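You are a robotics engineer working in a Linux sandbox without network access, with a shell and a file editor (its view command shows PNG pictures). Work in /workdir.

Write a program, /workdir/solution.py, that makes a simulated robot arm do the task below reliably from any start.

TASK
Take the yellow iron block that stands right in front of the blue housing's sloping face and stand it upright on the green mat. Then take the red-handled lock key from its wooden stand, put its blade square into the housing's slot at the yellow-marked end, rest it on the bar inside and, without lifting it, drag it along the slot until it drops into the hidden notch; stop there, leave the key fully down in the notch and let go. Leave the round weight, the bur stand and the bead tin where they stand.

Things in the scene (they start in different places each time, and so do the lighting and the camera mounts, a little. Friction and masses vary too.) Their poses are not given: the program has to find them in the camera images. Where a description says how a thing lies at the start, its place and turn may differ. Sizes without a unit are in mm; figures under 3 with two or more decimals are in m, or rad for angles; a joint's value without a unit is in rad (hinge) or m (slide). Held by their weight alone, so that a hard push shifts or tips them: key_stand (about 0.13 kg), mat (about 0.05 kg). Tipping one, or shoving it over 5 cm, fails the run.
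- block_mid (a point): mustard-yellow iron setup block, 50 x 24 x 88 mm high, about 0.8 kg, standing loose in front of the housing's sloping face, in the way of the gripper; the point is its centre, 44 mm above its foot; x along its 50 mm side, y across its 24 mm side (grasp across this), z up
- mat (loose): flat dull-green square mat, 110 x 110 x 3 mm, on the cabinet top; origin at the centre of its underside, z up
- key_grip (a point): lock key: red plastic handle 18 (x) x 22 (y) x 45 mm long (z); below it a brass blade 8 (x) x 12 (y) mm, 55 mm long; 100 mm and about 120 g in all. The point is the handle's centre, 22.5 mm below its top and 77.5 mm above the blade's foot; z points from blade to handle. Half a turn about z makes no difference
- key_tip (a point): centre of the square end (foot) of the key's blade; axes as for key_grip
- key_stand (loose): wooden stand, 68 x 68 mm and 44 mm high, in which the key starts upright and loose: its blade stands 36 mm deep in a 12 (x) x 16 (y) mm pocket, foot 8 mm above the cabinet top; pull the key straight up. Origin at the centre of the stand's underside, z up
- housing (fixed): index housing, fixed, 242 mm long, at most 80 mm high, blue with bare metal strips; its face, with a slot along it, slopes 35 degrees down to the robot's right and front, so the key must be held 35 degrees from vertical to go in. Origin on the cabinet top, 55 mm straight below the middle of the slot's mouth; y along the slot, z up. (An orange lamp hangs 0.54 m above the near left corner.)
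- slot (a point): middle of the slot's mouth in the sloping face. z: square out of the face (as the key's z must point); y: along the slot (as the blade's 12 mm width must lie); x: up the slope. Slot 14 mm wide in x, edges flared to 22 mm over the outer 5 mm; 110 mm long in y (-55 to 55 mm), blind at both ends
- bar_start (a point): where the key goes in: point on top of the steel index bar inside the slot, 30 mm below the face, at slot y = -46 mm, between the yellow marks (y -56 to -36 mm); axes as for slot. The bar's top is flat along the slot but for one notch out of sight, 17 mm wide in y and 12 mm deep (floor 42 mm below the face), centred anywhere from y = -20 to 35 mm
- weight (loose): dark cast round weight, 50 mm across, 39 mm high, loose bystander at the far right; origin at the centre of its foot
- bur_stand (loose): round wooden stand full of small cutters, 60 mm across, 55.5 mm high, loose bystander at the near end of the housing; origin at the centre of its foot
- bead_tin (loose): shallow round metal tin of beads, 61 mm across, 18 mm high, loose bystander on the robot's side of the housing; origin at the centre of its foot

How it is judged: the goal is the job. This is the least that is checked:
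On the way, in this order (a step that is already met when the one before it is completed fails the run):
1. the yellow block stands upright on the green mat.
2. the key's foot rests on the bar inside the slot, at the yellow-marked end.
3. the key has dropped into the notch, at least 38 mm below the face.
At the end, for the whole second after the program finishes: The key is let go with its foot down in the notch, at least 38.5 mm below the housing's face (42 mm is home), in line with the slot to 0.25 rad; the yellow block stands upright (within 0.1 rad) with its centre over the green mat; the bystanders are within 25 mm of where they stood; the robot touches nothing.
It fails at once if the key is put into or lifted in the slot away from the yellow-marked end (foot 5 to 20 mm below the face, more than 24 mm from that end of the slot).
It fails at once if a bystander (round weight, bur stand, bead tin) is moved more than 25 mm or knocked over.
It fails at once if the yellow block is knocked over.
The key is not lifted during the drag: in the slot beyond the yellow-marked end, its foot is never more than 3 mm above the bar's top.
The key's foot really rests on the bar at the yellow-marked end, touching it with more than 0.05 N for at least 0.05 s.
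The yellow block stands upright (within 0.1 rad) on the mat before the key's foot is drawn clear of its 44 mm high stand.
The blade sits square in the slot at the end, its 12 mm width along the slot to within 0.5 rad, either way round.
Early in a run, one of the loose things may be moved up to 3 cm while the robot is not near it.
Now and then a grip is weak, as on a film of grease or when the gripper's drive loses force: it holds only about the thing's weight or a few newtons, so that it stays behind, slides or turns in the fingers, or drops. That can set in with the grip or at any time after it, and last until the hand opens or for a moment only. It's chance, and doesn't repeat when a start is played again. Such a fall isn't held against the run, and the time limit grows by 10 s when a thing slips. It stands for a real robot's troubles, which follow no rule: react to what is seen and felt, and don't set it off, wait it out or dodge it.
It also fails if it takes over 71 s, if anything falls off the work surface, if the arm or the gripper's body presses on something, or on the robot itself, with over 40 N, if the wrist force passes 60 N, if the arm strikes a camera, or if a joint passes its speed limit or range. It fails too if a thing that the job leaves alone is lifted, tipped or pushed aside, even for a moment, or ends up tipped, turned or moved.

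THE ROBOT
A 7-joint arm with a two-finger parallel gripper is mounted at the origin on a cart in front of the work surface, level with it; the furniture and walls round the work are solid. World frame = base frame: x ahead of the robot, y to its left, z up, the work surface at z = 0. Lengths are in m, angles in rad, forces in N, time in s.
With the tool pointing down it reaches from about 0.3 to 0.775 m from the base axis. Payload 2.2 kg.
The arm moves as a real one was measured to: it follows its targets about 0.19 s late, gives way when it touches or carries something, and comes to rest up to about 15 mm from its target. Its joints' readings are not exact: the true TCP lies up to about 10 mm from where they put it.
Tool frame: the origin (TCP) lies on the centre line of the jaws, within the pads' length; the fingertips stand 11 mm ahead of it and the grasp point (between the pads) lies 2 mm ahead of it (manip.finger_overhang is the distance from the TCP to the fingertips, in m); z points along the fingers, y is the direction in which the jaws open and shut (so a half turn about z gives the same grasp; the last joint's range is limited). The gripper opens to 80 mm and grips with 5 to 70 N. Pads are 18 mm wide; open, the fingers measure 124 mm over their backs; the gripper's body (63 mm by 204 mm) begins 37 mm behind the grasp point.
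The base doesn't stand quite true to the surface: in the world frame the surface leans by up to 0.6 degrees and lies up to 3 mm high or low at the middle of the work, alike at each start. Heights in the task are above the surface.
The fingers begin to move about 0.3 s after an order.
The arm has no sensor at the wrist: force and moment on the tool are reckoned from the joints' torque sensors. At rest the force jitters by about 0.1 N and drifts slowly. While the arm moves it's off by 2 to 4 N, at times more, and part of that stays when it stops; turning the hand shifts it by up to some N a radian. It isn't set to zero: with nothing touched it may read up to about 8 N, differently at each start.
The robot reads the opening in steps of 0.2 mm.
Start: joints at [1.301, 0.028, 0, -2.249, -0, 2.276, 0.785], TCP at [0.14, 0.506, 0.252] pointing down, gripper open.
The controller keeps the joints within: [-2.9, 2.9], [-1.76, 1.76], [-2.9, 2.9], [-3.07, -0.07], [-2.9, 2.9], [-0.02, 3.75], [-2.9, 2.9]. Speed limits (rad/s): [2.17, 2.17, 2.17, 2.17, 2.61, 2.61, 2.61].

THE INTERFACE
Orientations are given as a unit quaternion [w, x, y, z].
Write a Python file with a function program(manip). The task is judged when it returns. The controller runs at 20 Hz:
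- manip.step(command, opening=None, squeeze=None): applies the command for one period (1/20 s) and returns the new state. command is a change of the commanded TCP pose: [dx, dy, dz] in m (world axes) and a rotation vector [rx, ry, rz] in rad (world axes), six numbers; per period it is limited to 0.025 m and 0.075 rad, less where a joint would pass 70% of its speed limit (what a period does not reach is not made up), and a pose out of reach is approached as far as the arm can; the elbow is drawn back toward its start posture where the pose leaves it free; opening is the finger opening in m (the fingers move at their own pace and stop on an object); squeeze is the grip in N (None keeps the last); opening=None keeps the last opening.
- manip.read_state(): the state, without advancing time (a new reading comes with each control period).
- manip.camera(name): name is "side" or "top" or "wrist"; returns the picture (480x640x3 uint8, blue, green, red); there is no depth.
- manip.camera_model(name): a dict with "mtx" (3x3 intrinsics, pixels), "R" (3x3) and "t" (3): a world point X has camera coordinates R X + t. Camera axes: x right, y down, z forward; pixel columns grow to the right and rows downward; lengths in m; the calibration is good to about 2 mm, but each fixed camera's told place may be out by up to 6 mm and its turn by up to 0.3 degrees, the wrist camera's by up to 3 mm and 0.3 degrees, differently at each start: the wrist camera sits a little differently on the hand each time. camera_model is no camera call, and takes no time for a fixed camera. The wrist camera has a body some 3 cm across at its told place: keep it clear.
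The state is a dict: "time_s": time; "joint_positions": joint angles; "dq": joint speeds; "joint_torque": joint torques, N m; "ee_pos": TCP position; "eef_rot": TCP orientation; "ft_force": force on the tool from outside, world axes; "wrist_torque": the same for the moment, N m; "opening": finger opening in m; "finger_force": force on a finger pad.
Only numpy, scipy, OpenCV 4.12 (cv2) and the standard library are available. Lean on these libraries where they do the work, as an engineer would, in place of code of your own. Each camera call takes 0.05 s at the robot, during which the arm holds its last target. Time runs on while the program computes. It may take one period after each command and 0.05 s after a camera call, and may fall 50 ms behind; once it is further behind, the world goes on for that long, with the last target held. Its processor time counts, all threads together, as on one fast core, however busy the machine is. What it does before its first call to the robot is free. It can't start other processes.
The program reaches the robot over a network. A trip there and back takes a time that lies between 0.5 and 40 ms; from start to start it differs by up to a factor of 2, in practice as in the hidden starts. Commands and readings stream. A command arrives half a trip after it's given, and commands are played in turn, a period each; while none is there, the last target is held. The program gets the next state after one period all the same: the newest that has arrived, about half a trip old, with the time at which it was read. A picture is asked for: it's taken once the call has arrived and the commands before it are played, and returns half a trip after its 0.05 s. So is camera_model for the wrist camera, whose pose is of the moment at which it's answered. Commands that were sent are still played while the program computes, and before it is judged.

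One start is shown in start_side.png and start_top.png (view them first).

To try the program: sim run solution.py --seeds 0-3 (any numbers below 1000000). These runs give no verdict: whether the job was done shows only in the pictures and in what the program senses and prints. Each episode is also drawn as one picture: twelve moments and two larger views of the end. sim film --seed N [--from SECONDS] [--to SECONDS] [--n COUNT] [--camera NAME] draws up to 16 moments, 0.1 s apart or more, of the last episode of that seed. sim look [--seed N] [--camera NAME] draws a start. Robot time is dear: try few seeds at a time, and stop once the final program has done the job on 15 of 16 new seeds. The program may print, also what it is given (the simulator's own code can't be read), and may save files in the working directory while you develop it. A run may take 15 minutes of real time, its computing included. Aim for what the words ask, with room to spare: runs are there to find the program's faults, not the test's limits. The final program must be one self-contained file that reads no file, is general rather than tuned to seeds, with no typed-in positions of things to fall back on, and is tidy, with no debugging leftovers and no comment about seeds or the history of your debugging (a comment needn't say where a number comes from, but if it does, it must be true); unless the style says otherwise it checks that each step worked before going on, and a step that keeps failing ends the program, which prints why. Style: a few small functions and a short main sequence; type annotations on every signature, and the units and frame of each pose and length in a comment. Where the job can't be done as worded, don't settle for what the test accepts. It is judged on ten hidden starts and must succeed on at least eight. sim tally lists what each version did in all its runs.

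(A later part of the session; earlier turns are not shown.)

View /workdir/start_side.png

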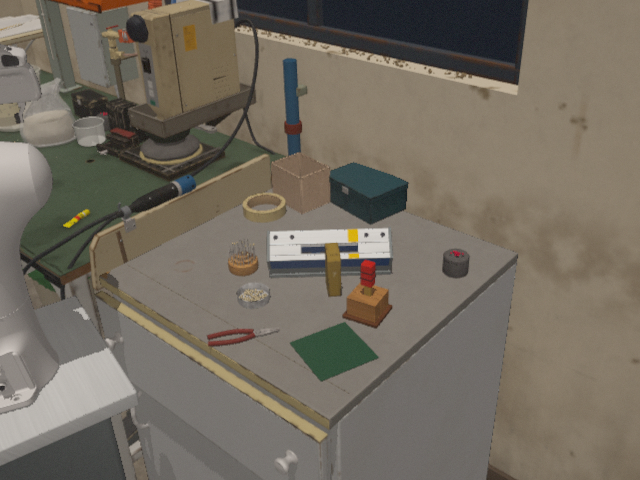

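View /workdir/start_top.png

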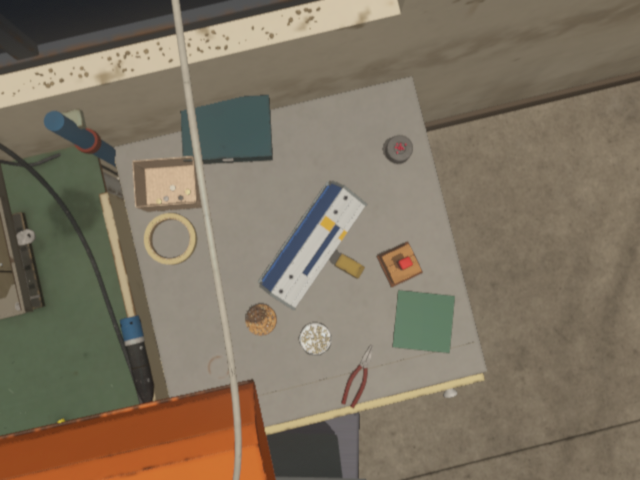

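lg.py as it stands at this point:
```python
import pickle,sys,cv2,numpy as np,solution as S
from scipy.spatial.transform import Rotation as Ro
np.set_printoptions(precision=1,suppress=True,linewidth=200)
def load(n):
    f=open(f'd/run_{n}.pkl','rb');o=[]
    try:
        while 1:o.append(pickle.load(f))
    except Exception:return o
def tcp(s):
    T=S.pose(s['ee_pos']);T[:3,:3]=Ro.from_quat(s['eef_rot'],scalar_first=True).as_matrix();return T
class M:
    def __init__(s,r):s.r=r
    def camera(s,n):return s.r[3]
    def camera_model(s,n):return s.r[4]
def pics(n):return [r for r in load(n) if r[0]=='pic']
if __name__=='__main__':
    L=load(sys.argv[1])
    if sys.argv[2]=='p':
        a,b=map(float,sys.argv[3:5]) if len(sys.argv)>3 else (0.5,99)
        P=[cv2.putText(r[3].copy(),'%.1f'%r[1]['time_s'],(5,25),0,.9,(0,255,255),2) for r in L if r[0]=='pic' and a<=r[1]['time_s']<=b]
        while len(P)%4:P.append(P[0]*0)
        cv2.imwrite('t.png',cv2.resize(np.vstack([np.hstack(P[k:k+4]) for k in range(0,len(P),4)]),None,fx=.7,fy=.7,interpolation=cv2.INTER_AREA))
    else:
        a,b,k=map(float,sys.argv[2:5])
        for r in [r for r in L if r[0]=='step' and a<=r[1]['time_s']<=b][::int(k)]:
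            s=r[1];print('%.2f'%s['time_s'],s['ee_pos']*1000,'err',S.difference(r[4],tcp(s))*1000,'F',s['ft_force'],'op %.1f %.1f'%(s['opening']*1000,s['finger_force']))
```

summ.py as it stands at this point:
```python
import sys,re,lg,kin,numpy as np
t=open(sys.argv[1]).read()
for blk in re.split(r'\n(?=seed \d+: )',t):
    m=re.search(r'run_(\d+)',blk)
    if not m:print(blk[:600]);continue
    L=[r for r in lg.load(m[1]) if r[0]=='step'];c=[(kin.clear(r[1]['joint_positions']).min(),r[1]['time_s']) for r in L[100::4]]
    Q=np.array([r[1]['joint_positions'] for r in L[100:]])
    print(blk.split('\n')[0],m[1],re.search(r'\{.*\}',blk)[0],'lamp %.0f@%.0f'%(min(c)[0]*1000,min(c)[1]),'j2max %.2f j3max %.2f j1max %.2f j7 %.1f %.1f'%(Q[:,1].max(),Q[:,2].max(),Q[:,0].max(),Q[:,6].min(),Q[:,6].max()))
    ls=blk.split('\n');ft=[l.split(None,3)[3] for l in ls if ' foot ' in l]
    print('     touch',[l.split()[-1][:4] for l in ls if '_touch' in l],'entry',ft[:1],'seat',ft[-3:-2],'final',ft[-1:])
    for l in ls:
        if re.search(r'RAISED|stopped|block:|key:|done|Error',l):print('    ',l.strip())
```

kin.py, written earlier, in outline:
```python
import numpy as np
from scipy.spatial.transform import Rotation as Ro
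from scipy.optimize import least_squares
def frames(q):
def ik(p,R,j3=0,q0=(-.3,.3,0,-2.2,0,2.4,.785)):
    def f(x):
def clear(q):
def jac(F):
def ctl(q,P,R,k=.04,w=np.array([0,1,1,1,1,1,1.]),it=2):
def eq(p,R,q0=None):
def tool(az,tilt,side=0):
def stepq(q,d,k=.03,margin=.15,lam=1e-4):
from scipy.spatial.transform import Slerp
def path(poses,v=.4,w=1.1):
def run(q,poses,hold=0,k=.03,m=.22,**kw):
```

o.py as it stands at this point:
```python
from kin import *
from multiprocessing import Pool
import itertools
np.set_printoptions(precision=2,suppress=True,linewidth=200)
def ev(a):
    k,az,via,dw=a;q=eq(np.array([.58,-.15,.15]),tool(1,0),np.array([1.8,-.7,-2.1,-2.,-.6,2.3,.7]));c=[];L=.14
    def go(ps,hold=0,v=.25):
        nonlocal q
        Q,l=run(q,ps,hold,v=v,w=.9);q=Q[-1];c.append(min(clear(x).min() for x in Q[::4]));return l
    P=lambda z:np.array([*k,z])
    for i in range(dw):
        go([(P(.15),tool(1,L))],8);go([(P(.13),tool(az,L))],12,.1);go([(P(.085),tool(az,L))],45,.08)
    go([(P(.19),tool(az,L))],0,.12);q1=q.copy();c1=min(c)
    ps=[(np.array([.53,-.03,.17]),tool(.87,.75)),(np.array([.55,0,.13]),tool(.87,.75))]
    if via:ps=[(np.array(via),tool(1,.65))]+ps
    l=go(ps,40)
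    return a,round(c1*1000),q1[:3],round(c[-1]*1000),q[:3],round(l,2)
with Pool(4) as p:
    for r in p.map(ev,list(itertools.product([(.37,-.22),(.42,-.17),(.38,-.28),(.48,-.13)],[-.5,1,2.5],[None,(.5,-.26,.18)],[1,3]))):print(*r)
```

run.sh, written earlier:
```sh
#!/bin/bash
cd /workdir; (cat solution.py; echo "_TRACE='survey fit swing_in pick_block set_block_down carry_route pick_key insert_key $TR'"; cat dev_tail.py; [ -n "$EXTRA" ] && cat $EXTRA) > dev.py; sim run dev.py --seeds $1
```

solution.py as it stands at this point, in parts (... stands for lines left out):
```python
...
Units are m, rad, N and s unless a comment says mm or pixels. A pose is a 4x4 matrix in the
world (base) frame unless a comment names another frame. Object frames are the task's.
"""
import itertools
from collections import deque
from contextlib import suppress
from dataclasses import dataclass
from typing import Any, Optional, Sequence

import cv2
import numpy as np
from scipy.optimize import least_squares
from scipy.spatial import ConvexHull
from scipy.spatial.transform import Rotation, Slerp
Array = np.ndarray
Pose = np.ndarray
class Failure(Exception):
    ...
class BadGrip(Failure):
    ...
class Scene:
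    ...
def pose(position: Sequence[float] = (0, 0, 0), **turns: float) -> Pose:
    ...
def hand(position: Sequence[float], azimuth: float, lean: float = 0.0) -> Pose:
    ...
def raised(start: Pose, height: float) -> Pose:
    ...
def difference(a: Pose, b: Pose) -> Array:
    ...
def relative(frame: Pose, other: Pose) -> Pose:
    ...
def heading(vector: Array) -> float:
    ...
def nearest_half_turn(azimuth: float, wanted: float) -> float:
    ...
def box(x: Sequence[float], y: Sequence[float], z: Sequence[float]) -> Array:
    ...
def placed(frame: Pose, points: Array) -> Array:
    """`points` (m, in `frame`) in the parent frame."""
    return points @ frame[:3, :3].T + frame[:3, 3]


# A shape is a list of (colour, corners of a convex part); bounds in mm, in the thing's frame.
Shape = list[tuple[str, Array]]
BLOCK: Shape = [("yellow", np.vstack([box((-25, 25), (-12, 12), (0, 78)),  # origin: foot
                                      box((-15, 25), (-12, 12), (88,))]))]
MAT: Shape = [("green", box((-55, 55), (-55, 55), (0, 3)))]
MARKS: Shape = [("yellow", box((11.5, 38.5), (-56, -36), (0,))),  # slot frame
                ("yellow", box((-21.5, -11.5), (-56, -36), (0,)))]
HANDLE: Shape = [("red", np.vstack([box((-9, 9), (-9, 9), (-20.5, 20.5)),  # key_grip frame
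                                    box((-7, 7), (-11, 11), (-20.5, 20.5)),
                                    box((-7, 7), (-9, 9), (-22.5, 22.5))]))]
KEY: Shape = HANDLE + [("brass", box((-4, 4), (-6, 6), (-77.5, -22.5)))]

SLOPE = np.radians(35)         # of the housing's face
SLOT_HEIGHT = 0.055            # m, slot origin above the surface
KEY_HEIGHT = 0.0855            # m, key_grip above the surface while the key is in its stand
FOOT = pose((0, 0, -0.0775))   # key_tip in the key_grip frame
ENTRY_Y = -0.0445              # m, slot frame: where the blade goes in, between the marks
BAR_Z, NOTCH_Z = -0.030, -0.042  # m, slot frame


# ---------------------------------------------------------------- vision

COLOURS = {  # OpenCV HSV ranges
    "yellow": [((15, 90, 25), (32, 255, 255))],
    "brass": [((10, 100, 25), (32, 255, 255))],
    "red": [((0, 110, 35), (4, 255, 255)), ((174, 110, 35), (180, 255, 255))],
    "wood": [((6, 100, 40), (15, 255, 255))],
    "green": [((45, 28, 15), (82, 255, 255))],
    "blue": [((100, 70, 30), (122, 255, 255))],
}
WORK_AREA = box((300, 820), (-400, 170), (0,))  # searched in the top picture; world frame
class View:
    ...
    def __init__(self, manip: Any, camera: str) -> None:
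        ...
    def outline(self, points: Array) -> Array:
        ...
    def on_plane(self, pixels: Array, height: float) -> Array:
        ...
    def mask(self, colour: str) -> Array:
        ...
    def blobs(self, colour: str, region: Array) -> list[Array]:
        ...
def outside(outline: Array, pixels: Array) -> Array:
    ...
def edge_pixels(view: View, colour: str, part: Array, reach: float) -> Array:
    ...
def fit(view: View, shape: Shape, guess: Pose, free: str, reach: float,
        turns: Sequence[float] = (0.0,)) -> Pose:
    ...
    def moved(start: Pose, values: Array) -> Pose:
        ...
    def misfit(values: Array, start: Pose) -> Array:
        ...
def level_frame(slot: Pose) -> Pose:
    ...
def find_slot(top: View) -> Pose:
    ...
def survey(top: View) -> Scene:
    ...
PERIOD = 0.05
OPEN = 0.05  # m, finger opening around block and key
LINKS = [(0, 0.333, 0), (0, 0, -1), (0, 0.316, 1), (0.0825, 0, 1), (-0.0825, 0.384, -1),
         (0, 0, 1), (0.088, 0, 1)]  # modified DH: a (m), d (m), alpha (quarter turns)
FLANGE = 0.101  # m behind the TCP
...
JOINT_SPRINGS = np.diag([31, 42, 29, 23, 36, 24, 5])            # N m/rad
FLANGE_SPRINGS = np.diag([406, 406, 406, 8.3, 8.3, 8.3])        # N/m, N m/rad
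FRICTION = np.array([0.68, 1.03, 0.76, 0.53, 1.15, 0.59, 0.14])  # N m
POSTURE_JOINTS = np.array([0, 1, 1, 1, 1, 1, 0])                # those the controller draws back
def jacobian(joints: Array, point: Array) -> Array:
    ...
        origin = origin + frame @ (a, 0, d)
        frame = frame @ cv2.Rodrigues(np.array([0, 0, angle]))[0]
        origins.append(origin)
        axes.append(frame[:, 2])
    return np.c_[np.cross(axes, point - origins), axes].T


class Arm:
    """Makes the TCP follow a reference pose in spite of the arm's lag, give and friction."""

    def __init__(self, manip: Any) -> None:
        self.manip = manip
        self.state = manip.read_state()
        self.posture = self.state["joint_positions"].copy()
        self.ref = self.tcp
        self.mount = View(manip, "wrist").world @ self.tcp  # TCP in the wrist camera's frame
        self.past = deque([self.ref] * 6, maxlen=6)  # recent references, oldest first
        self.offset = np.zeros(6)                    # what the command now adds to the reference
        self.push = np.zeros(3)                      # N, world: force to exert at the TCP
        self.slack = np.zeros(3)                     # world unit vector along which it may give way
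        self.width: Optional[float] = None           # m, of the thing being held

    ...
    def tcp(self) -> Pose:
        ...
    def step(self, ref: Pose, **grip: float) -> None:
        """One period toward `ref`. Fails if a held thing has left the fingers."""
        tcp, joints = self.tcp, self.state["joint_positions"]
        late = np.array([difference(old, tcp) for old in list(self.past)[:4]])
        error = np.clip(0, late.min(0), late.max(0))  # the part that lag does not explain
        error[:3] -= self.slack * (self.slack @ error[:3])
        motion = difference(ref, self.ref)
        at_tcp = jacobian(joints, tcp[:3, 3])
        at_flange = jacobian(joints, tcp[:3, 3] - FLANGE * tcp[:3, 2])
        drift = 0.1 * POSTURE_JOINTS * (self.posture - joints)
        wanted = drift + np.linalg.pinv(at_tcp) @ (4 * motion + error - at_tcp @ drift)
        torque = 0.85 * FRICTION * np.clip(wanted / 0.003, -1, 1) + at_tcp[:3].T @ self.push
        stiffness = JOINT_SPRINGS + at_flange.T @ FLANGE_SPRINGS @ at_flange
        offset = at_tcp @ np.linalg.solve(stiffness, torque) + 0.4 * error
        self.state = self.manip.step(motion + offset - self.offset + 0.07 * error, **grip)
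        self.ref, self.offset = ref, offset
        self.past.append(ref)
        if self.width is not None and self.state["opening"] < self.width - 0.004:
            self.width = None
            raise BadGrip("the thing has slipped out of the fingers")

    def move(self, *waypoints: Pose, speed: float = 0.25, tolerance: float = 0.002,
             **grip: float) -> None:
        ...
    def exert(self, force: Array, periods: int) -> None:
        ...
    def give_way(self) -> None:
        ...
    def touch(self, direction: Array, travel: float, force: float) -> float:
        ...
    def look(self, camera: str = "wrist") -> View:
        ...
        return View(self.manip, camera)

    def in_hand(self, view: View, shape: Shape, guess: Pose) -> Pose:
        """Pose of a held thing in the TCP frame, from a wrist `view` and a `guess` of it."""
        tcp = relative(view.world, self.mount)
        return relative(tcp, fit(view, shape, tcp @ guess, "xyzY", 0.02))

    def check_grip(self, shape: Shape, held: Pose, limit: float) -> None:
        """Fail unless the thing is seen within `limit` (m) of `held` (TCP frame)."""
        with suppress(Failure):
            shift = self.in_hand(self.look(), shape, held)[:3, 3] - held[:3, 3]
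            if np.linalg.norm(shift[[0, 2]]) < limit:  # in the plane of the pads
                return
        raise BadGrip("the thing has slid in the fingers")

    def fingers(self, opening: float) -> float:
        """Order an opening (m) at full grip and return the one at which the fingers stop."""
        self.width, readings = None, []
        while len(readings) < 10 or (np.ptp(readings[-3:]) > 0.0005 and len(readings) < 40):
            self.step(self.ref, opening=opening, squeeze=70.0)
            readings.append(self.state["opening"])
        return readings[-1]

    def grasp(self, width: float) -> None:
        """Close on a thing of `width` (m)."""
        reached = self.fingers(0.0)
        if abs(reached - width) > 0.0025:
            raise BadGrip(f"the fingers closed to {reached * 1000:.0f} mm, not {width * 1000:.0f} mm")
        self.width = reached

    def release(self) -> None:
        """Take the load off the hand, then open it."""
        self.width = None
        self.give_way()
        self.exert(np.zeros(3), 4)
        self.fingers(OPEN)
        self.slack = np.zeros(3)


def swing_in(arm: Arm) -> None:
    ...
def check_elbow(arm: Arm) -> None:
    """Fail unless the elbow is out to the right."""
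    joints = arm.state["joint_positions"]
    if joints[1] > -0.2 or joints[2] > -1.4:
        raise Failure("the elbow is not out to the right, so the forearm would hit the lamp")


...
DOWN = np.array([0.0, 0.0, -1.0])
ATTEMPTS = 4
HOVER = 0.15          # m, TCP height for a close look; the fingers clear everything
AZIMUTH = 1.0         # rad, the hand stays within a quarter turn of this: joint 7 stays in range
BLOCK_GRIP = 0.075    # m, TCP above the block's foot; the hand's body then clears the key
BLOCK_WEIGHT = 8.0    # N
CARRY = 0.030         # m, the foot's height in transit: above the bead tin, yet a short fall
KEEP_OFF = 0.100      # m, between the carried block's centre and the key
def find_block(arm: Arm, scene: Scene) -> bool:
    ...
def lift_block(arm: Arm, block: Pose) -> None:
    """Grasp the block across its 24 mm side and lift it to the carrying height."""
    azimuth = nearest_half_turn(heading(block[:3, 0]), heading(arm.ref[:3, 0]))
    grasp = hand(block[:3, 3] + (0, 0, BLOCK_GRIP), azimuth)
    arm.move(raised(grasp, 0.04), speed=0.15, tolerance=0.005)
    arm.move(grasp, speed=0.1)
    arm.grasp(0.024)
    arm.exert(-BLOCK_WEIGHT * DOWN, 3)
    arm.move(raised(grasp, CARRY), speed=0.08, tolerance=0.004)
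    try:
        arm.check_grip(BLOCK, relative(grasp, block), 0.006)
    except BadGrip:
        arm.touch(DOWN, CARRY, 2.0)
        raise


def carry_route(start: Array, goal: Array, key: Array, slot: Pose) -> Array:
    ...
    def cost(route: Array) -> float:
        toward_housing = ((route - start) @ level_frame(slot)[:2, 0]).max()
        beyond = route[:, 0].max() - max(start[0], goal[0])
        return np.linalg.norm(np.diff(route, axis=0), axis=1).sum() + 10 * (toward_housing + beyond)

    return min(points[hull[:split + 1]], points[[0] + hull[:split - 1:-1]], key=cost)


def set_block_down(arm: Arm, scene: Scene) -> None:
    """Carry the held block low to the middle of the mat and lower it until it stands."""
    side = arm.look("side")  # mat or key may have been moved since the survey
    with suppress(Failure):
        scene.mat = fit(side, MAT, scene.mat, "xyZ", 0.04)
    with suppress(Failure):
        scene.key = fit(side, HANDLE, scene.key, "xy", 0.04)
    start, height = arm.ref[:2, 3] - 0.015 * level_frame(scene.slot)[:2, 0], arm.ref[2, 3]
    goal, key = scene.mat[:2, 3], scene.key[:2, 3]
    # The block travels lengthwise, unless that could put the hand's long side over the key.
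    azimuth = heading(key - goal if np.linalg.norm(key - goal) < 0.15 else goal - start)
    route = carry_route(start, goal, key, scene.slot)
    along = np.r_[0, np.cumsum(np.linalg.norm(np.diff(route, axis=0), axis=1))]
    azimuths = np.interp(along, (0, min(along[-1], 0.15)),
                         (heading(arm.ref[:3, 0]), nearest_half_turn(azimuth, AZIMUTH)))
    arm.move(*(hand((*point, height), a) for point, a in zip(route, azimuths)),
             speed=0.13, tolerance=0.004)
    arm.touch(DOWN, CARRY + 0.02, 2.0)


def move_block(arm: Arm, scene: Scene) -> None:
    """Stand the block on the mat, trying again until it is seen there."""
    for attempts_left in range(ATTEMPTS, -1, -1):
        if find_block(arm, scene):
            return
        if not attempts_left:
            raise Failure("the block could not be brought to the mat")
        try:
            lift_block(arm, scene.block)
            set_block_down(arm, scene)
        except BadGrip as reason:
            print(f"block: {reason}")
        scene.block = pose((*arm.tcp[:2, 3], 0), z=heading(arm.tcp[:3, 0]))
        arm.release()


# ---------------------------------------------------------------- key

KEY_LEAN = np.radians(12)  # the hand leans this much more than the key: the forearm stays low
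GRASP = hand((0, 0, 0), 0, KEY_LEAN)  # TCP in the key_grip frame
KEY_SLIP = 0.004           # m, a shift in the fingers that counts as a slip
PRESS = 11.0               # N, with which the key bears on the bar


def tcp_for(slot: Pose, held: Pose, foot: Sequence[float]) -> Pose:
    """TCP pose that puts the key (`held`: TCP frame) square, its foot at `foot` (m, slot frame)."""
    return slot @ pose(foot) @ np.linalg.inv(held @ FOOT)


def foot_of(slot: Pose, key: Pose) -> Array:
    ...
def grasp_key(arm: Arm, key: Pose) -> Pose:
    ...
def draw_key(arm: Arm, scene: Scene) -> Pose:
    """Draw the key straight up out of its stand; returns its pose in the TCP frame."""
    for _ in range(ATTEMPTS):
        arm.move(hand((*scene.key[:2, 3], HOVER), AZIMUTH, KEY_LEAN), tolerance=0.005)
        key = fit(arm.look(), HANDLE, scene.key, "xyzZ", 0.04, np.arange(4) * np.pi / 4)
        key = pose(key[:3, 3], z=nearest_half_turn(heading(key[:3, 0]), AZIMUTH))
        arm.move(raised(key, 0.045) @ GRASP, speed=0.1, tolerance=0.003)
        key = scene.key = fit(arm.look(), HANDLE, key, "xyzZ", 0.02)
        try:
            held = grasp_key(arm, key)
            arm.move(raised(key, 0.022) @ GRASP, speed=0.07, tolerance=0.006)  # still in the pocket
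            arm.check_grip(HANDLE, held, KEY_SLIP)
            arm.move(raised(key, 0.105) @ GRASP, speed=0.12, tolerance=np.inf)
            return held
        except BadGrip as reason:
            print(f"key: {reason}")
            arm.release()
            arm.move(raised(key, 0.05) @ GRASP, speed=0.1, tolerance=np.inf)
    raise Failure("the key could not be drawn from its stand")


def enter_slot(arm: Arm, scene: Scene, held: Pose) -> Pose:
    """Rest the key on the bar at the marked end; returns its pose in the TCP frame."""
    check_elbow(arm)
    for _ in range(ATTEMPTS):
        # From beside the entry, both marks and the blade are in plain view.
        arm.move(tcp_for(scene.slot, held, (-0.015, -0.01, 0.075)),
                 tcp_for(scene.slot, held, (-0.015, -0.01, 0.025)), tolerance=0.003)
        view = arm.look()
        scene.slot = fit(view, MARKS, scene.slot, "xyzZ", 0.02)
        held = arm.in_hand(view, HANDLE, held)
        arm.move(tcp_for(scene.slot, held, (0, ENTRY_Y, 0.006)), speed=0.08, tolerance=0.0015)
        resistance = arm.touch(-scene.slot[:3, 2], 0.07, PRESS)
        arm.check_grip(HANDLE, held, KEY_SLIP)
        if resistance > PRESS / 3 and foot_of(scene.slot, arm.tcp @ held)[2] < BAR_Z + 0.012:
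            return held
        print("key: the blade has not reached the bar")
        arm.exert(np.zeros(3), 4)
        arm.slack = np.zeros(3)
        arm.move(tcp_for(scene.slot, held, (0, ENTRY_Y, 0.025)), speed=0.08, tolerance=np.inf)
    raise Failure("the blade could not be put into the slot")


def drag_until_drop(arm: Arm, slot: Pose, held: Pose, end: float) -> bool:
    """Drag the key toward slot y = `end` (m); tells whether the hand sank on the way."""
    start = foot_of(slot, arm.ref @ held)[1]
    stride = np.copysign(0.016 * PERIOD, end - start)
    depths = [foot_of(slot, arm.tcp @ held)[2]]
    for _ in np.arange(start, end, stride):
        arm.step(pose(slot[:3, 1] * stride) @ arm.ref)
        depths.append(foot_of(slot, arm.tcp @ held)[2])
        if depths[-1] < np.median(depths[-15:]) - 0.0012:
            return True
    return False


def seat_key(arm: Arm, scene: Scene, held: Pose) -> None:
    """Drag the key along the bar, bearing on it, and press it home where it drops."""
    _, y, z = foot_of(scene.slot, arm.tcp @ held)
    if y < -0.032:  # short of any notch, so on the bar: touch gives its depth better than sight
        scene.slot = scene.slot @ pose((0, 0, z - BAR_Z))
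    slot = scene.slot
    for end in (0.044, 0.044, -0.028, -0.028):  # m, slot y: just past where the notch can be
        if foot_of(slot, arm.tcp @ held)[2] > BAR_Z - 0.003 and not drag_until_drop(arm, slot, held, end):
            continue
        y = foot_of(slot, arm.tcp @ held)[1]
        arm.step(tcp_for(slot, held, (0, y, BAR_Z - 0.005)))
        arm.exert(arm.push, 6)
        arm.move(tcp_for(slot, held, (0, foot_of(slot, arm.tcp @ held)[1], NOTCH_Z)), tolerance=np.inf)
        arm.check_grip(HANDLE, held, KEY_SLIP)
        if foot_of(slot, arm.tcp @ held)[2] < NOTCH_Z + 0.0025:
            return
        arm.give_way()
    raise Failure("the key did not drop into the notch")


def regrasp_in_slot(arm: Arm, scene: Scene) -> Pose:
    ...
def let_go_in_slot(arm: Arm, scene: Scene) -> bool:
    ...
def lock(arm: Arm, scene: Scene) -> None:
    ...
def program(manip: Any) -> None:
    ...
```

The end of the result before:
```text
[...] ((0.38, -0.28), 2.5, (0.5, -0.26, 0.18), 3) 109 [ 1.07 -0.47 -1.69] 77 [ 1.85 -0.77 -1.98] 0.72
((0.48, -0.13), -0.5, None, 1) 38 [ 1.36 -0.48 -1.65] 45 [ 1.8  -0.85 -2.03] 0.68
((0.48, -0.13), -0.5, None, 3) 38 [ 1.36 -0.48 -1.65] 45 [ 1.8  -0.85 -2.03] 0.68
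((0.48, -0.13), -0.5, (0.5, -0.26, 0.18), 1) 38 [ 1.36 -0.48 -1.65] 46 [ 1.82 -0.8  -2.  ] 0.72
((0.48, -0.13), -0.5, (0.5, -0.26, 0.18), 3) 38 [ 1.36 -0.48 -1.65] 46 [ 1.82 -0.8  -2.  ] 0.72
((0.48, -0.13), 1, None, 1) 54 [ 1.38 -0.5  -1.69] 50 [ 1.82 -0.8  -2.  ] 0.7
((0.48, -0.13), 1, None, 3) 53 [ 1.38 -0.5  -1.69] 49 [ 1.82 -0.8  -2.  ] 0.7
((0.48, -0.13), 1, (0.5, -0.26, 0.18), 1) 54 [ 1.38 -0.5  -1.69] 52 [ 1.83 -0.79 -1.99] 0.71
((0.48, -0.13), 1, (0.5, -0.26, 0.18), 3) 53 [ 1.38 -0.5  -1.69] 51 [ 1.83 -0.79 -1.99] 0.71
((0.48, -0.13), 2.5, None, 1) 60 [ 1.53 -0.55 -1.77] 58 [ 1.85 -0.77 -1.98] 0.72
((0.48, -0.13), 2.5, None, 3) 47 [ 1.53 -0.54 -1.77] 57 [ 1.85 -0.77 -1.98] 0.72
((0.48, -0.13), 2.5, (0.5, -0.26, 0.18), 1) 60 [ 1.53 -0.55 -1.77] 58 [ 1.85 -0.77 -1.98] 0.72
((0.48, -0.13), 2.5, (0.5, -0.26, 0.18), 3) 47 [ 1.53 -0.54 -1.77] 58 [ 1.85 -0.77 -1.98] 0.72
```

```bash
cd /workdir; python3 - <<'E'
s=open('solution.py').read()
def rep(a,b):
    global s
    assert s.count(a)==1,a
    s=s.replace(a,b)
rep('''KEY: Shape = HANDLE + [("brass", box((-4, 4), (-6, 6), (-77.5, -22.5)))]\n''','')
rep('''    "brass": [((10, 100, 25), (32, 255, 255))],\n''','')
rep("joints[1] > -0.2 or joints[2] > -1.4","joints[1] > -0.1 or joints[2] > -0.9")
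rep('''        self.width: Optional[float] = None           # m, of the thing being held
''','''        self.least_width = self.least_grip = 0.0     # m, N: below these a held thing is lost
''')
rep('''        if self.width is not None and self.state["opening"] < self.width - 0.004:
            self.width = None
            raise BadGrip("the thing has slipped out of the fingers")
''','''        if self.least_width and self.state["opening"] < self.least_width:
            self.least_width = self.least_grip = 0.0
            raise BadGrip("it has slipped out of the fingers")
        if self.least_grip and self.state["finger_force"] < self.least_grip:
            self.least_grip = 0.0
            raise BadGrip("the grip has gone weak")
''')
rep('Fails if a held thing has left the fingers.','Fails if a held thing is being lost.')
rep("self.width, readings = None, []","readings = []")
rep('''    def grasp(self, width: float) -> None:
        """Close on a thing of `width` (m)."""''','''    def grasp(self, width: float, least_grip: float = 0.0) -> None:
        """Close on a thing of `width` (m) that needs `least_grip` (N) from then on."""''')
rep("        self.width = reached\n","        self.least_width, self.least_grip = reached - 0.004, least_grip\n")
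rep("        self.width = None\n        self.give_way()","        self.least_width = self.least_grip = 0.0\n        self.give_way()")
rep("from typing import Any, Optional, Sequence","from typing import Any, Sequence")
a=s.index('    def check_grip');b=s.index('    def fingers')
s=s[:a]+'''    def check_grip(self, shape: Shape, held: Pose, limit: float) -> None:
        """Fail unless the thing is seen within `limit` (m) of `held` (TCP frame)."""
        with suppress(Failure):
            if slip(self.in_hand(self.look(), shape, held), held) < limit:
                return
        raise BadGrip("it has slid in the fingers")

'''+s[b:]
rep('''class Arm:
''','''def slip(now: Pose, before: Pose) -> float:
    """How far (m) a held thing has shifted between the pads; a turn counts at a 40 mm arm."""
    change = difference(now, before)
    return float(np.linalg.norm(change[[0, 2, 4]] * (1, 1, 0.04)))


class Arm:
''')
rep("    arm.grasp(0.024)\n","    arm.grasp(0.024, least_grip=45.0)\n")
rep('''    try:
        arm.check_grip(BLOCK, relative(grasp, block), 0.006)
    except BadGrip:
        arm.touch(DOWN, CARRY, 2.0)
        raise
''','''    arm.check_grip(BLOCK, relative(grasp, block), 0.008)
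''')
rep('''def set_block_down(arm: Arm, scene: Scene) -> None:
    """Carry the held block low to the middle of the mat and lower it until it stands."""''','''def carry_block(arm: Arm, scene: Scene) -> None:
    """Carry the held block low to the mat, a little beyond its middle as seen from the housing."""''')
rep('''    start, height = arm.ref[:2, 3] - 0.015 * level_frame(scene.slot)[:2, 0], arm.ref[2, 3]
    goal, key = scene.mat[:2, 3], scene.key[:2, 3]
''','''    away = -0.01 * level_frame(scene.slot)[:2, 0]
    start, height = arm.ref[:2, 3] + away, arm.ref[2, 3]
    goal, key = scene.mat[:2, 3] + away, scene.key[:2, 3]
''')
rep('''             speed=0.13, tolerance=0.004)
    arm.touch(DOWN, CARRY + 0.02, 2.0)
''','''             speed=0.13, tolerance=0.006)
    with suppress(Failure):
        scene.mat = fit(arm.look(), MAT, scene.mat, "xyZ", 0.04)
    arm.move(pose((*(scene.mat[:2, 3] + away - goal), 0)) @ arm.ref, speed=0.1, tolerance=0.006)


def put_block_down(arm: Arm) -> None:
    """Lower the block until it stands, if it is still between the fingers, and let go."""
    arm.least_grip = 0.0
    if arm.least_width:
        with suppress(BadGrip):
            arm.touch(DOWN, CARRY + 0.015, 2.0)
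    arm.release()
''')
rep("set_block_down(arm, scene)","carry_block(arm, scene)")
rep('''        scene.block = pose((*arm.tcp[:2, 3], 0), z=heading(arm.tcp[:3, 0]))
        arm.release()
''','''        put_block_down(arm)
        scene.block = pose((*arm.tcp[:2, 3], 0), z=heading(arm.tcp[:3, 0]))
''')
rep("np.radians(12)  #","np.radians(8)   #")
rep('''KEY_SLIP =''','''MAX_LEAN = 1.0             # rad; leaning further, the hand could touch the block on the mat
KEY_SLIP =''')
rep('''    """TCP pose that puts the key (`held`: TCP frame) square, its foot at `foot` (m, slot frame)."""
    return slot @ pose(foot) @ np.linalg.inv(held @ FOOT)
''','''    """TCP pose that puts the foot of the key (`held`: TCP frame) at `foot` (m, slot frame).

    The key is square to the face unless it has turned too far in the fingers to allow that.
    """
    tcp_from_foot = np.linalg.inv(held @ FOOT)
    lean = np.arccos(-(slot @ tcp_from_foot)[2, 2])
    return slot @ pose(foot, y=max(lean - MAX_LEAN, 0)) @ tcp_from_foot
''')
a=s.index('def enter_slot');b=s.index('def drag_until_drop')
s=s[:a]+'''def aim_at_entry(arm: Arm, slot: Pose, held: Pose) -> Pose:
    """Hold the foot just above the entry, following the key if it shifts in the fingers."""
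    for _ in range(ATTEMPTS):
        arm.move(tcp_for(slot, held, (0, ENTRY_Y, 0.008)), speed=0.08, tolerance=0.0015)
        before, held = held, arm.in_hand(arm.look(), HANDLE, held)
        if slip(held @ FOOT, before @ FOOT) < 0.003:
            break
    return held


def enter_slot(arm: Arm, scene: Scene, held: Pose) -> Pose:
    """Rest the key on the bar at the marked end; returns its pose in the TCP frame before that."""
    check_elbow(arm)
    # From beside the entry, both marks are in plain view.
    arm.move(tcp_for(scene.slot, held, (-0.015, -0.01, 0.075)),
             tcp_for(scene.slot, held, (-0.015, -0.01, 0.025)), tolerance=0.003)
    view = arm.look()
    scene.slot = fit(view, MARKS, scene.slot, "xyzZ", 0.02)
    held = arm.in_hand(view, HANDLE, held)
    for _ in range(ATTEMPTS):
        aimed = held = aim_at_entry(arm, scene.slot, held)
        resistance = arm.touch(-scene.slot[:3, 2], 0.07, PRESS)
        with suppress(Failure):
            held = arm.in_hand(arm.look(), HANDLE, held)
        if resistance > PRESS / 5 and foot_of(scene.slot, arm.tcp @ held)[2] < BAR_Z + 0.008:
            return aimed
        print("key: the blade has not reached the bar")
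        arm.exert(np.zeros(3), 4)
        arm.slack = np.zeros(3)
        arm.move(pose(0.025 * scene.slot[:3, 2]) @ arm.ref, speed=0.08, tolerance=np.inf)
    raise Failure("the blade could not be put into the slot")


'''+s[b:]
rep('''    _, y, z = foot_of(scene.slot, arm.tcp @ held)
    if y < -0.032:''','''    arm.check_grip(HANDLE, held, KEY_SLIP)
    if relative(scene.slot, arm.tcp @ held)[2, 2] < np.cos(0.08):
        raise BadGrip("it sits askew in the fingers")
    _, y, z = foot_of(scene.slot, arm.tcp @ held)
    if y < -0.032:''')
rep('''    arm.check_grip(HANDLE, held, KEY_SLIP)
    return held
''','''    return held
''')
open('solution.py','w').write(s)
E
sed -i "s/set_block_down/carry_block put_block_down aim_at_entry/" run.sh
python3 - <<'E'
import lg,glob,numpy as np
for f in sorted(glob.glob('/workdir/d/run_*')):
    L=[r[1] for r in lg.load(f[-9:-4]) if r[0]=='step'];print(f,[(round(b['time_s'],1),round(b['finger_force'])) for a,b,c in zip(L,L[1:],L[2:]) if a['finger_force']>60>b['finger_force'] and abs(c['opening']-a['opening'])<.001])
E
TR=fit ./run.sh 4,5,9,11-15 > r2.txt; python3 summ.py r2.txt
```

```text
/workdir/d/run_03618.pkl []
/workdir/d/run_04316.pkl []
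/workdir/d/run_04357.pkl [(20.3, 50)]
/workdir/d/run_04365.pkl [(25.8, 52)]
/workdir/d/run_04543.pkl []
/workdir/d/run_04737.pkl []
/workdir/d/run_04827.pkl []
/workdir/d/run_04828.pkl []
/workdir/d/run_05801.pkl []
/workdir/d/run_07007.pkl [(9.6, 33)]
/workdir/d/run_07839.pkl [(22.2, 22)]
seed 4: ran (39.48 s) 04357 {'wrist_N': 11.08, 'joint_speed': 0.61} lamp 37@6 j2max -0.32 j3max -1.58 j1max 2.14 j7 -0.9 0.9
     touch ['9.58', '10.9'] entry ['[ -1.  -46.7 -39.7]'] seat ['[ -0.3  -6.  -41.7]'] final ['[ -0.5  -6.4 -40.6]']
     12.6 fit RAISED the green thing does not have the expected outline
     done: the block is on the mat and the key is in the notch
seed 5: ran (39.41 s) 04543 {'wrist_N': 9.42, 'joint_speed': 0.61} lamp 49@6 j2max -0.44 j3max -1.77 j1max 2.03 j7 -0.8 1.2
     touch ['5.65', '10.3'] entry ['[ -0.4 -46.1 -40. ]'] seat ['[ -2.    1.9 -41.7]'] final ['[  0.9   2.7 -39.3]']
     done: the block is on the mat and the key is in the notch
seed 9: ran (39.86 s) 04365 {'wrist_N': 12.33, 'joint_speed': 0.61} lamp 39@6 j2max -0.42 j3max -1.56 j1max 2.19 j7 -0.8 0.3
     touch ['9.92', '9.74'] entry ['[ -1.2 -45.3 -38.9]'] seat ['[ -0.1  30.3 -41.4]'] final ['[  2.7  31.6 -41. ]']
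     done: the block is on the mat and the key is in the notch
seed 11: ran (18.45 s) 05838 {'wrist_N': 8.55, 'joint_speed': 0.61} lamp 46@6 j2max -0.59 j3max -1.97 j1max 2.06 j7 -0.3 1.3
     touch ['10.0'] entry [] seat [] final []
     17.1 fit RAISED the green thing does not have the expected outline
     17.1 find_block RAISED the green thing does not have the expected outline
     stopped: the green thing does not have the expected outline
seed 12: ran (39.71 s, 0.07 s of it while the program computed) 07445 {'wrist_N': 16.58, 'joint_speed': 0.61} lamp -7@6 j2max -0.39 j3max -1.71 j1max 2.19 j7 -1.4 1.2
     touch ['8.41', '10.5'] entry ['[  0.  -46.  -37.4]'] seat ['[ -0.7  -5.9 -42.1]'] final ['[  0.3  -5.9 -41. ]']
     done: the block is on the mat and the key is in the notch
seed 13: ran (40.02 s) 03462 {'wrist_N': 12.23, 'joint_speed': 0.61} lamp 46@6 j2max -0.53 j3max -1.79 j1max 2.08 j7 -1.0 0.7
     touch ['9.50', '7.08'] entry ['[ -0.2 -46.2 -37.1]'] seat ['[ -0.6  33.3 -41.6]'] final ['[  2.8  34.3 -40.5]']
     done: the block is on the mat and the key is in the notch
seed 14: ran (39.8 s, 0.12 s of it while the program computed) 03565 {'wrist_N': 8.84, 'joint_speed': 0.61} lamp 39@6 j2max -0.58 j3max -1.78 j1max 2.08 j7 -0.8 1.1
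     touch ['7.61', '8.25'] entry ['[  0.5 -45.2 -37.1]'] seat ['[ -1.4  11.1 -41.8]'] final ['[  1.8  11.6 -41.9]']
     done: the block is on the mat and the key is in the notch
seed 15: ran (19.02 s) 04267 {'wrist_N': 7.7, 'joint_speed': 0.61} lamp 24@6 j2max -0.51 j3max -2.06 j1max 2.08 j7 -1.2 0.5
     touch ['10.8'] entry [] seat [] final []
     17.7 fit RAISED the green thing does not have the expected outline
     17.7 find_block RAISED the green thing does not have the expected outline
     stopped: the green thing does not have the expected outline
```

```bash
cd /workdir; for s in 11 12 15; do awk "/^seed $s: /{p=1;next} /^seed /{p=0} p" r2.txt | cut -c1-110|head -22; echo; done; python3 - <<'E'
from lg import *
import kin
o=[]
for n,ts in (('04357',[12.6]),('05838',[13.2,17.1]),('04267',[17.7])):
    P=[r for r in pics(n) if r[2]=='wrist']
    for t in ts:
        r=min(P,key=lambda r:abs(r[1]['time_s']-t));v=S.View(M(r),'wrist');im=r[3].copy()
        cv2.drawContours(im,cv2.findContours(v.mask('green'),0,1)[0],-1,(255,0,255),1);o.append(im)
cv2.imwrite('t.png',np.vstack([np.hstack(o[:2]),np.hstack(o[2:])]))
for r in [r for r in load('07445') if r[0]=='step'][90:200:6]:print(round(r[1]['time_s'],1),r[1]['ee_pos']*1000,r[1]['joint_positions'].round(2).tolist(),kin.clear(r[1]['joint_positions'])[:5]*1000)
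E
```

View /workdir/t.png

```text
  peaks (forces smoothed over 0.04 s; joint_speed as a share of its limit): {'wrist_N': 8.55, 'joint_speed': 0
  printed:
    LOG /workdir/d/run_05838.pkl
      0.0 fit [616.7 -60.   54.7] [ 54.9 -35.   -0. ]
      0.0 fit [574.2 -97.9   0. ] [55.  0.  0.]
      0.0 fit [ 531.6 -216.1    0. ] [6.6 0.  0. ]
      5.1 swing_in None
      6.5 fit [ 581.5 -104.6   -1.6] [54.9  0.   0. ]
      6.5 find_block False
     10.5 fit [ 585.3 -104.1   29.8] [54.6 -0.1 -0.3]
     10.5 _in_hand [ 0.8 -0.3 73.7] [  0.   -0.2 180. ]
     10.5 fit [ 536.8 -180.7    0. ] [6.7 0.  0. ]
     10.5 fit [ 674.5 -217.    85.5] [0. 0. 0.]
     12.6 fit [ 529.3 -193.2    0. ] [6.2 0.  0. ]
     13.2 carry_block None
     15.1 _touch 10.032542819078774
     16.1 put_block_down None
     17.1 fit [ 523.4 -201.7    2.4] [-11.1   0.    0. ]
     17.1 fit RAISED the green thing does not have the expected outline
     17.1 find_block RAISED the green thing does not have the expected outline
    stopped: the green thing does not have the expected outline

  peaks (forces smoothed over 0.04 s; joint_speed as a share of its limit): {'wrist_N': 16.58, 'joint_speed': 
  printed:
    LOG /workdir/d/run_07445.pkl
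      0.0 fit [572.4  55.1  54.6] [ 58.9 -35.    0. ]
      0.0 fit [517.1  24.5   0. ] [60.2  0.   0. ]
      0.0 fit [ 692.1 -122.7    0. ] [-1.2  0.   0. ]
      5.1 swing_in None
      6.4 fit [518.2  16.6   3.1] [59.5  0.   0. ]
      6.4 find_block False
     10.4 fit [520.1  16.9  32. ] [59.4 -0.3 -0.3]
     10.4 _in_hand [ 0.3 -0.6 75.1] [  0.    0.1 180. ]
     10.4 fit [ 673.5 -111.7    0. ] [-1.  0.  0.]
     10.4 fit [ 476.8 -163.5   85.5] [0. 0. 0.]
     12.8 fit [ 680.7 -123.5    0. ] [-1.8  0.   0. ]
     13.4 carry_block None
     15.4 _touch 8.416754231401242
     16.4 put_block_down None
     17.3 fit [ 677.1 -133.2    3.5] [139.8   0.    0. ]
     17.3 fit [ 680.1 -124.8    3.5] [-1.9  0.   0. ]
     17.3 find_block True
     19.5 fit [ 481.8 -173.4   86.2] [-4.5  0.   0. ]
     21.5 fit [ 481.3 -171.    86. ] [-4.1  0.   0. ]

  peaks (forces smoothed over 0.04 s; joint_speed as a share of its limit): {'wrist_N': 7.7, 'joint_speed': 0.
  printed:
    LOG /workdir/d/run_04267.pkl
      0.0 fit [576.4   6.8  54.6] [ 55.7 -35.   -0. ]
      0.0 fit [553.  -48.4   0. ] [47.  0.  0.]
      0.0 fit [ 643.7 -250.9    0. ] [3.3 0.  0. ]
      5.1 swing_in None
      6.6 fit [552.5 -54.1   2. ] [47.  0.  0.]
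      6.6 find_block False
     10.7 fit [553.9 -52.6  28.2] [46.8 -1.2 -0.2]
     10.7 _in_hand [-0.2 -1.9 79. ] [   0.     0.8 -180. ]
     10.7 fit [ 659.7 -239.     0. ] [2.7 0.  0. ]
     10.7 fit [ 444.3 -227.9   85.5] [0. 0. 0.]
     13.1 fit [ 662.4 -246.3    0. ] [2.5 0.  0. ]
     13.7 carry_block None
     15.7 _touch 10.836061852072987
     16.7 put_block_down None
     17.7 fit [ 656.1 -255.5    4.9] [120.   0.   0.]
     17.7 fit RAISED the green thing does not have the expected outline
     17.7 find_block RAISED the green thing does not have the expected outline
    stopped: the green thing does not have the expected outline

4.7 [ 542.1 -215.8  170. ] [1.54, -0.73, -1.99, -2.16, -0.26, 2.53, -0.52] [207.7 166.3 206.2 167.1 165.9]
5.0 [ 575.9 -151.8  169.7] [1.78, -0.65, -2.07, -2.1, -0.36, 2.49, -0.35] [176.  106.9 155.1 116.6 115.5]
5.3 [ 582.2 -143.3  174.3] [1.83, -0.63, -2.09, -2.09, -0.4, 2.47, -0.29] [169.3  94.1 143.6 103.7 102.8]
5.6 [ 571.  -122.9  163.8] [1.84, -0.62, -2.08, -2.13, -0.47, 2.47, -0.2] [167.2  89.4 133.5  91.   91. ]
5.9 [549.1 -46.6 158.6] [1.94, -0.53, -2.05, -2.23, -0.54, 2.47, -0.01] [153.2  59.5  80.1  34.   38.7]
6.2 [522.6  15.  153.4] [2.04, -0.45, -2.04, -2.3, -0.6, 2.44, 0.16] [141.3  39.8  26.9  -3.3  -0.4]
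6.5 [517.1  22.9 152.1] [2.06, -0.45, -2.03, -2.31, -0.63, 2.42, 0.21] [140.1  38.7  19.1  -3.   -5.5]
6.8 [515.9  19.  143.5] [2.06, -0.48, -2.04, -2.31, -0.69, 2.42, 0.26] [139.4  38.   28.1   6.2   6. ]
7.1 [515.3  13.1 123. ] [2.08, -0.54, -2.08, -2.29, -0.76, 2.42, 0.29] [136.3  36.8  48.7  27.4  30.2]
7.4 [517.9  15.1 119.2] [2.08, -0.57, -2.08, -2.29, -0.79, 2.42, 0.32] [135.7  37.8  54.3  34.3  37.1]
7.7 [518.5  15.2 113. ] [2.08, -0.59, -2.09, -2.28, -0.83, 2.42, 0.34] [135.1  39.   60.6  42.5  45.1]
8.0 [517.7  14.8  91.8] [2.12, -0.64, -2.14, -2.27, -0.9, 2.44, 0.39] [130.4  38.   74.8  63.3  65. ]
8.3 [516.9  17.9  79.3] [2.14, -0.68, -2.16, -2.26, -0.93, 2.44, 0.4] [128.2  39.4  84.1  75.4  77. ]
8.6 [518.2  17.   79. ] [2.14, -0.68, -2.16, -2.26, -0.95, 2.44, 0.42] [128.3  39.7  84.8  77.1  78.3]
8.9 [517.9  17.1  78.1] [2.14, -0.69, -2.16, -2.26, -0.95, 2.44, 0.42] [128.5  40.4  85.9  78.3  79.4]
9.2 [518.3  16.6  77.7] [2.13, -0.69, -2.16, -2.26, -0.96, 2.44, 0.42] [129.4  42.2  87.9  80.   81.4]
9.5 [518.4  16.8  77.9] [2.12, -0.7, -2.15, -2.26, -0.97, 2.43, 0.43] [130.6  44.1  89.5  81.1  82.7]
9.8 [518.   17.   84.7] [2.09, -0.71, -2.11, -2.26, -0.97, 2.4, 0.43] [135.7  50.5  90.8  78.4  80.9]
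10.1 [520.9  17.7 100.2] [2.05, -0.71, -2.05, -2.26, -0.95, 2.38, 0.42] [143.   58.7  89.4  70.5  74.4]
```

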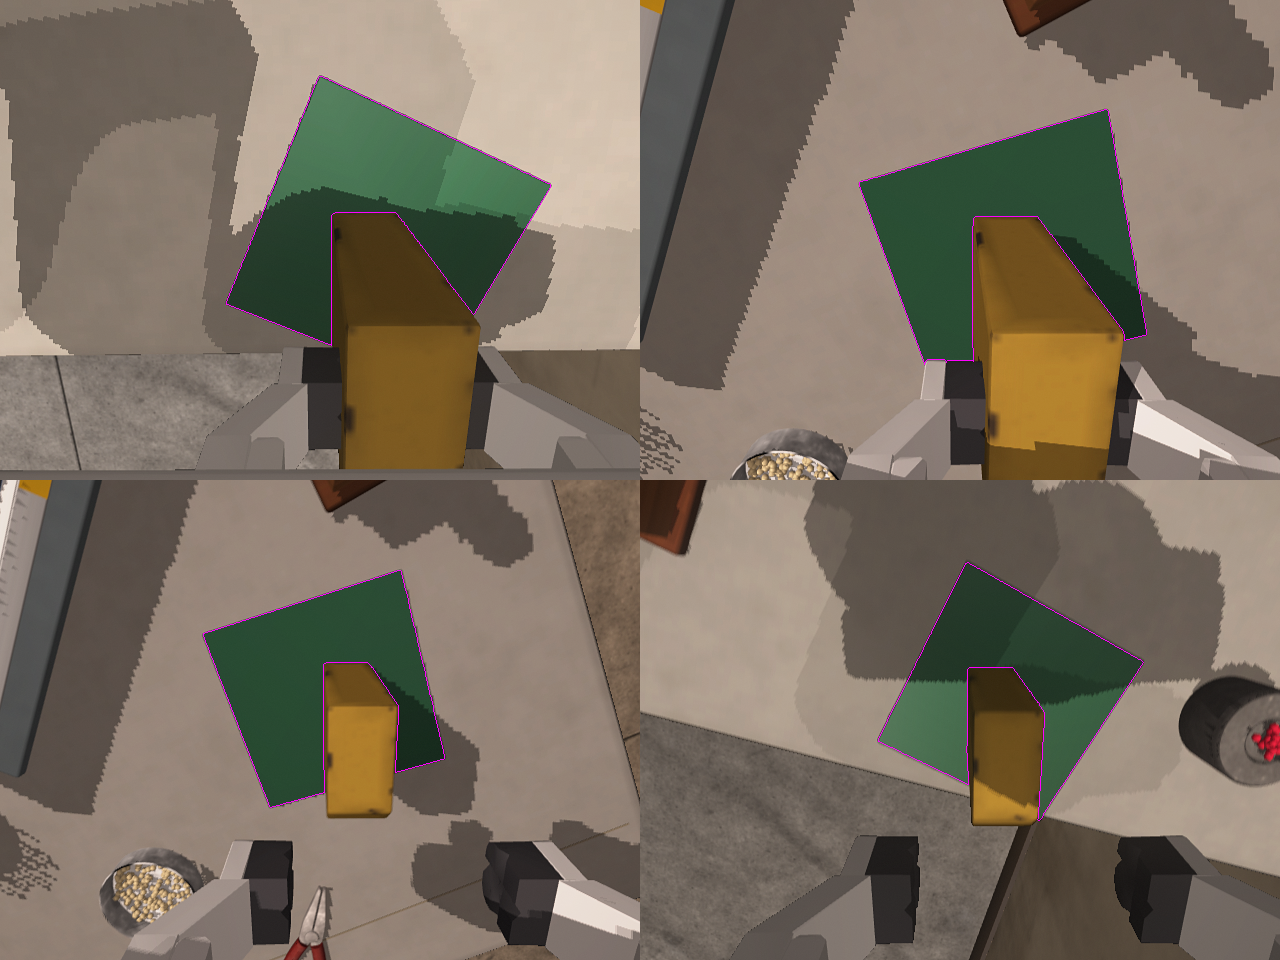

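```bash
cd /workdir; cat > o.py <<'E'
from kin import *
from multiprocessing import Pool
import itertools
np.set_printoptions(precision=2,suppress=True,linewidth=200)
def ev(a):
  end,off,z,lean=a;o=[]
  for b,az in [((.51,.04),.65),((.51,.04),1.1),((.54,.04),1.45)]:
    r=[(0.33, 1.1, 0.19, 1.2, 0), (0.32, 0.5, 0.19, 0.9, 0), (0.33, -0.1, 0.19, 0.8, 0.15),(0.40, -0.6, 0.18, 0.6, 0.6), (0.58, -0.46, 0.18, 0.9, 0.6), end]
    Q,l=run(REST.copy(),[(pol(*x[:3]),tool(*x[3:])) for x in r],4,v=.25,w=.9);q=Q[-1];c=[]
    P=lambda z,d=0:np.array([b[0]-d*np.cos(az),b[1]-d*np.sin(az),z])
    for ps,hold,v in [([(P(z,off),tool(az,lean))],8,.25),([(P(.105),tool(az,0))],4,.15),([(P(.078),tool(az,0))],28,.1),([(P(.108),tool(az,0))],8,.08)]:
        Q,l=run(q,ps,hold,v=v,w=.9);q=Q[-1];c.append(round(1000*min(clear(x).min() for x in Q[::2])))
    o.append(c)
  return a,*o
with Pool(4) as p:
    for r in p.map(ev,list(itertools.product([(0.60, -0.25, 0.17, 1.0, 0.3),(.62,-.22,.15,1.3,.7)],[0,.035],[.15,.13],[0,.3]))):print(*r)
E
OMP_NUM_THREADS=1 python3 o.py
```

```text
((0.6, -0.25, 0.17, 1.0, 0.3), 0, 0.15, 0) [-20, -9, 28, 45] [-10, -3, 31, 46] [10, 15, 32, 44]
((0.6, -0.25, 0.17, 1.0, 0.3), 0, 0.15, 0.3) [-13, -10, 9, 38] [5, 4, 12, 39] [34, 8, 13, 39]
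((0.6, -0.25, 0.17, 1.0, 0.3), 0, 0.13, 0) [-3, 8, 28, 44] [7, 15, 32, 46] [24, 29, 32, 44]
((0.6, -0.25, 0.17, 1.0, 0.3), 0, 0.13, 0.3) [4, 3, 9, 38] [23, 9, 13, 39] [49, 8, 14, 39]
((0.6, -0.25, 0.17, 1.0, 0.3), 0.035, 0.15, 0) [-30, -20, 26, 44] [-9, -4, 30, 45] [15, 20, 32, 43]
((0.6, -0.25, 0.17, 1.0, 0.3), 0.035, 0.15, 0.3) [-21, -21, 6, 36] [7, 3, 11, 38] [48, 8, 14, 39]
((0.6, -0.25, 0.17, 1.0, 0.3), 0.035, 0.13, 0) [-11, 0, 27, 44] [9, 15, 31, 45] [32, 30, 33, 44]
((0.6, -0.25, 0.17, 1.0, 0.3), 0.035, 0.13, 0.3) [-2, -6, 6, 36] [25, 8, 12, 38] [62, 9, 14, 39]
((0.62, -0.22, 0.15, 1.3, 0.7), 0, 0.15, 0) [-32, -19, 24, 43] [-26, -13, 26, 44] [-2, 8, 26, 42]
((0.62, -0.22, 0.15, 1.3, 0.7), 0, 0.15, 0.3) [-34, -28, 2, 34] [-8, -6, 7, 36] [19, 1, 7, 37]
((0.62, -0.22, 0.15, 1.3, 0.7), 0, 0.13, 0) [-19, -3, 21, 42] [-10, 3, 25, 43] [11, 19, 24, 42]
((0.62, -0.22, 0.15, 1.3, 0.7), 0, 0.13, 0.3) [-20, -16, -1, 33] [9, 2, 6, 36] [33, 1, 7, 37]
((0.62, -0.22, 0.15, 1.3, 0.7), 0.035, 0.15, 0) [-39, -29, 23, 43] [-22, -12, 26, 44] [4, 12, 27, 42]
((0.62, -0.22, 0.15, 1.3, 0.7), 0.035, 0.15, 0.3) [-39, -36, 1, 34] [-8, -8, 6, 36] [35, 2, 8, 37]
((0.62, -0.22, 0.15, 1.3, 0.7), 0.035, 0.13, 0) [-25, -11, 22, 42] [-6, 6, 26, 44] [21, 22, 26, 42]
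((0.62, -0.22, 0.15, 1.3, 0.7), 0.035, 0.13, 0.3) [-22, -22, -2, 32] [9, 2, 5, 36] [47, 2, 7, 37]
```

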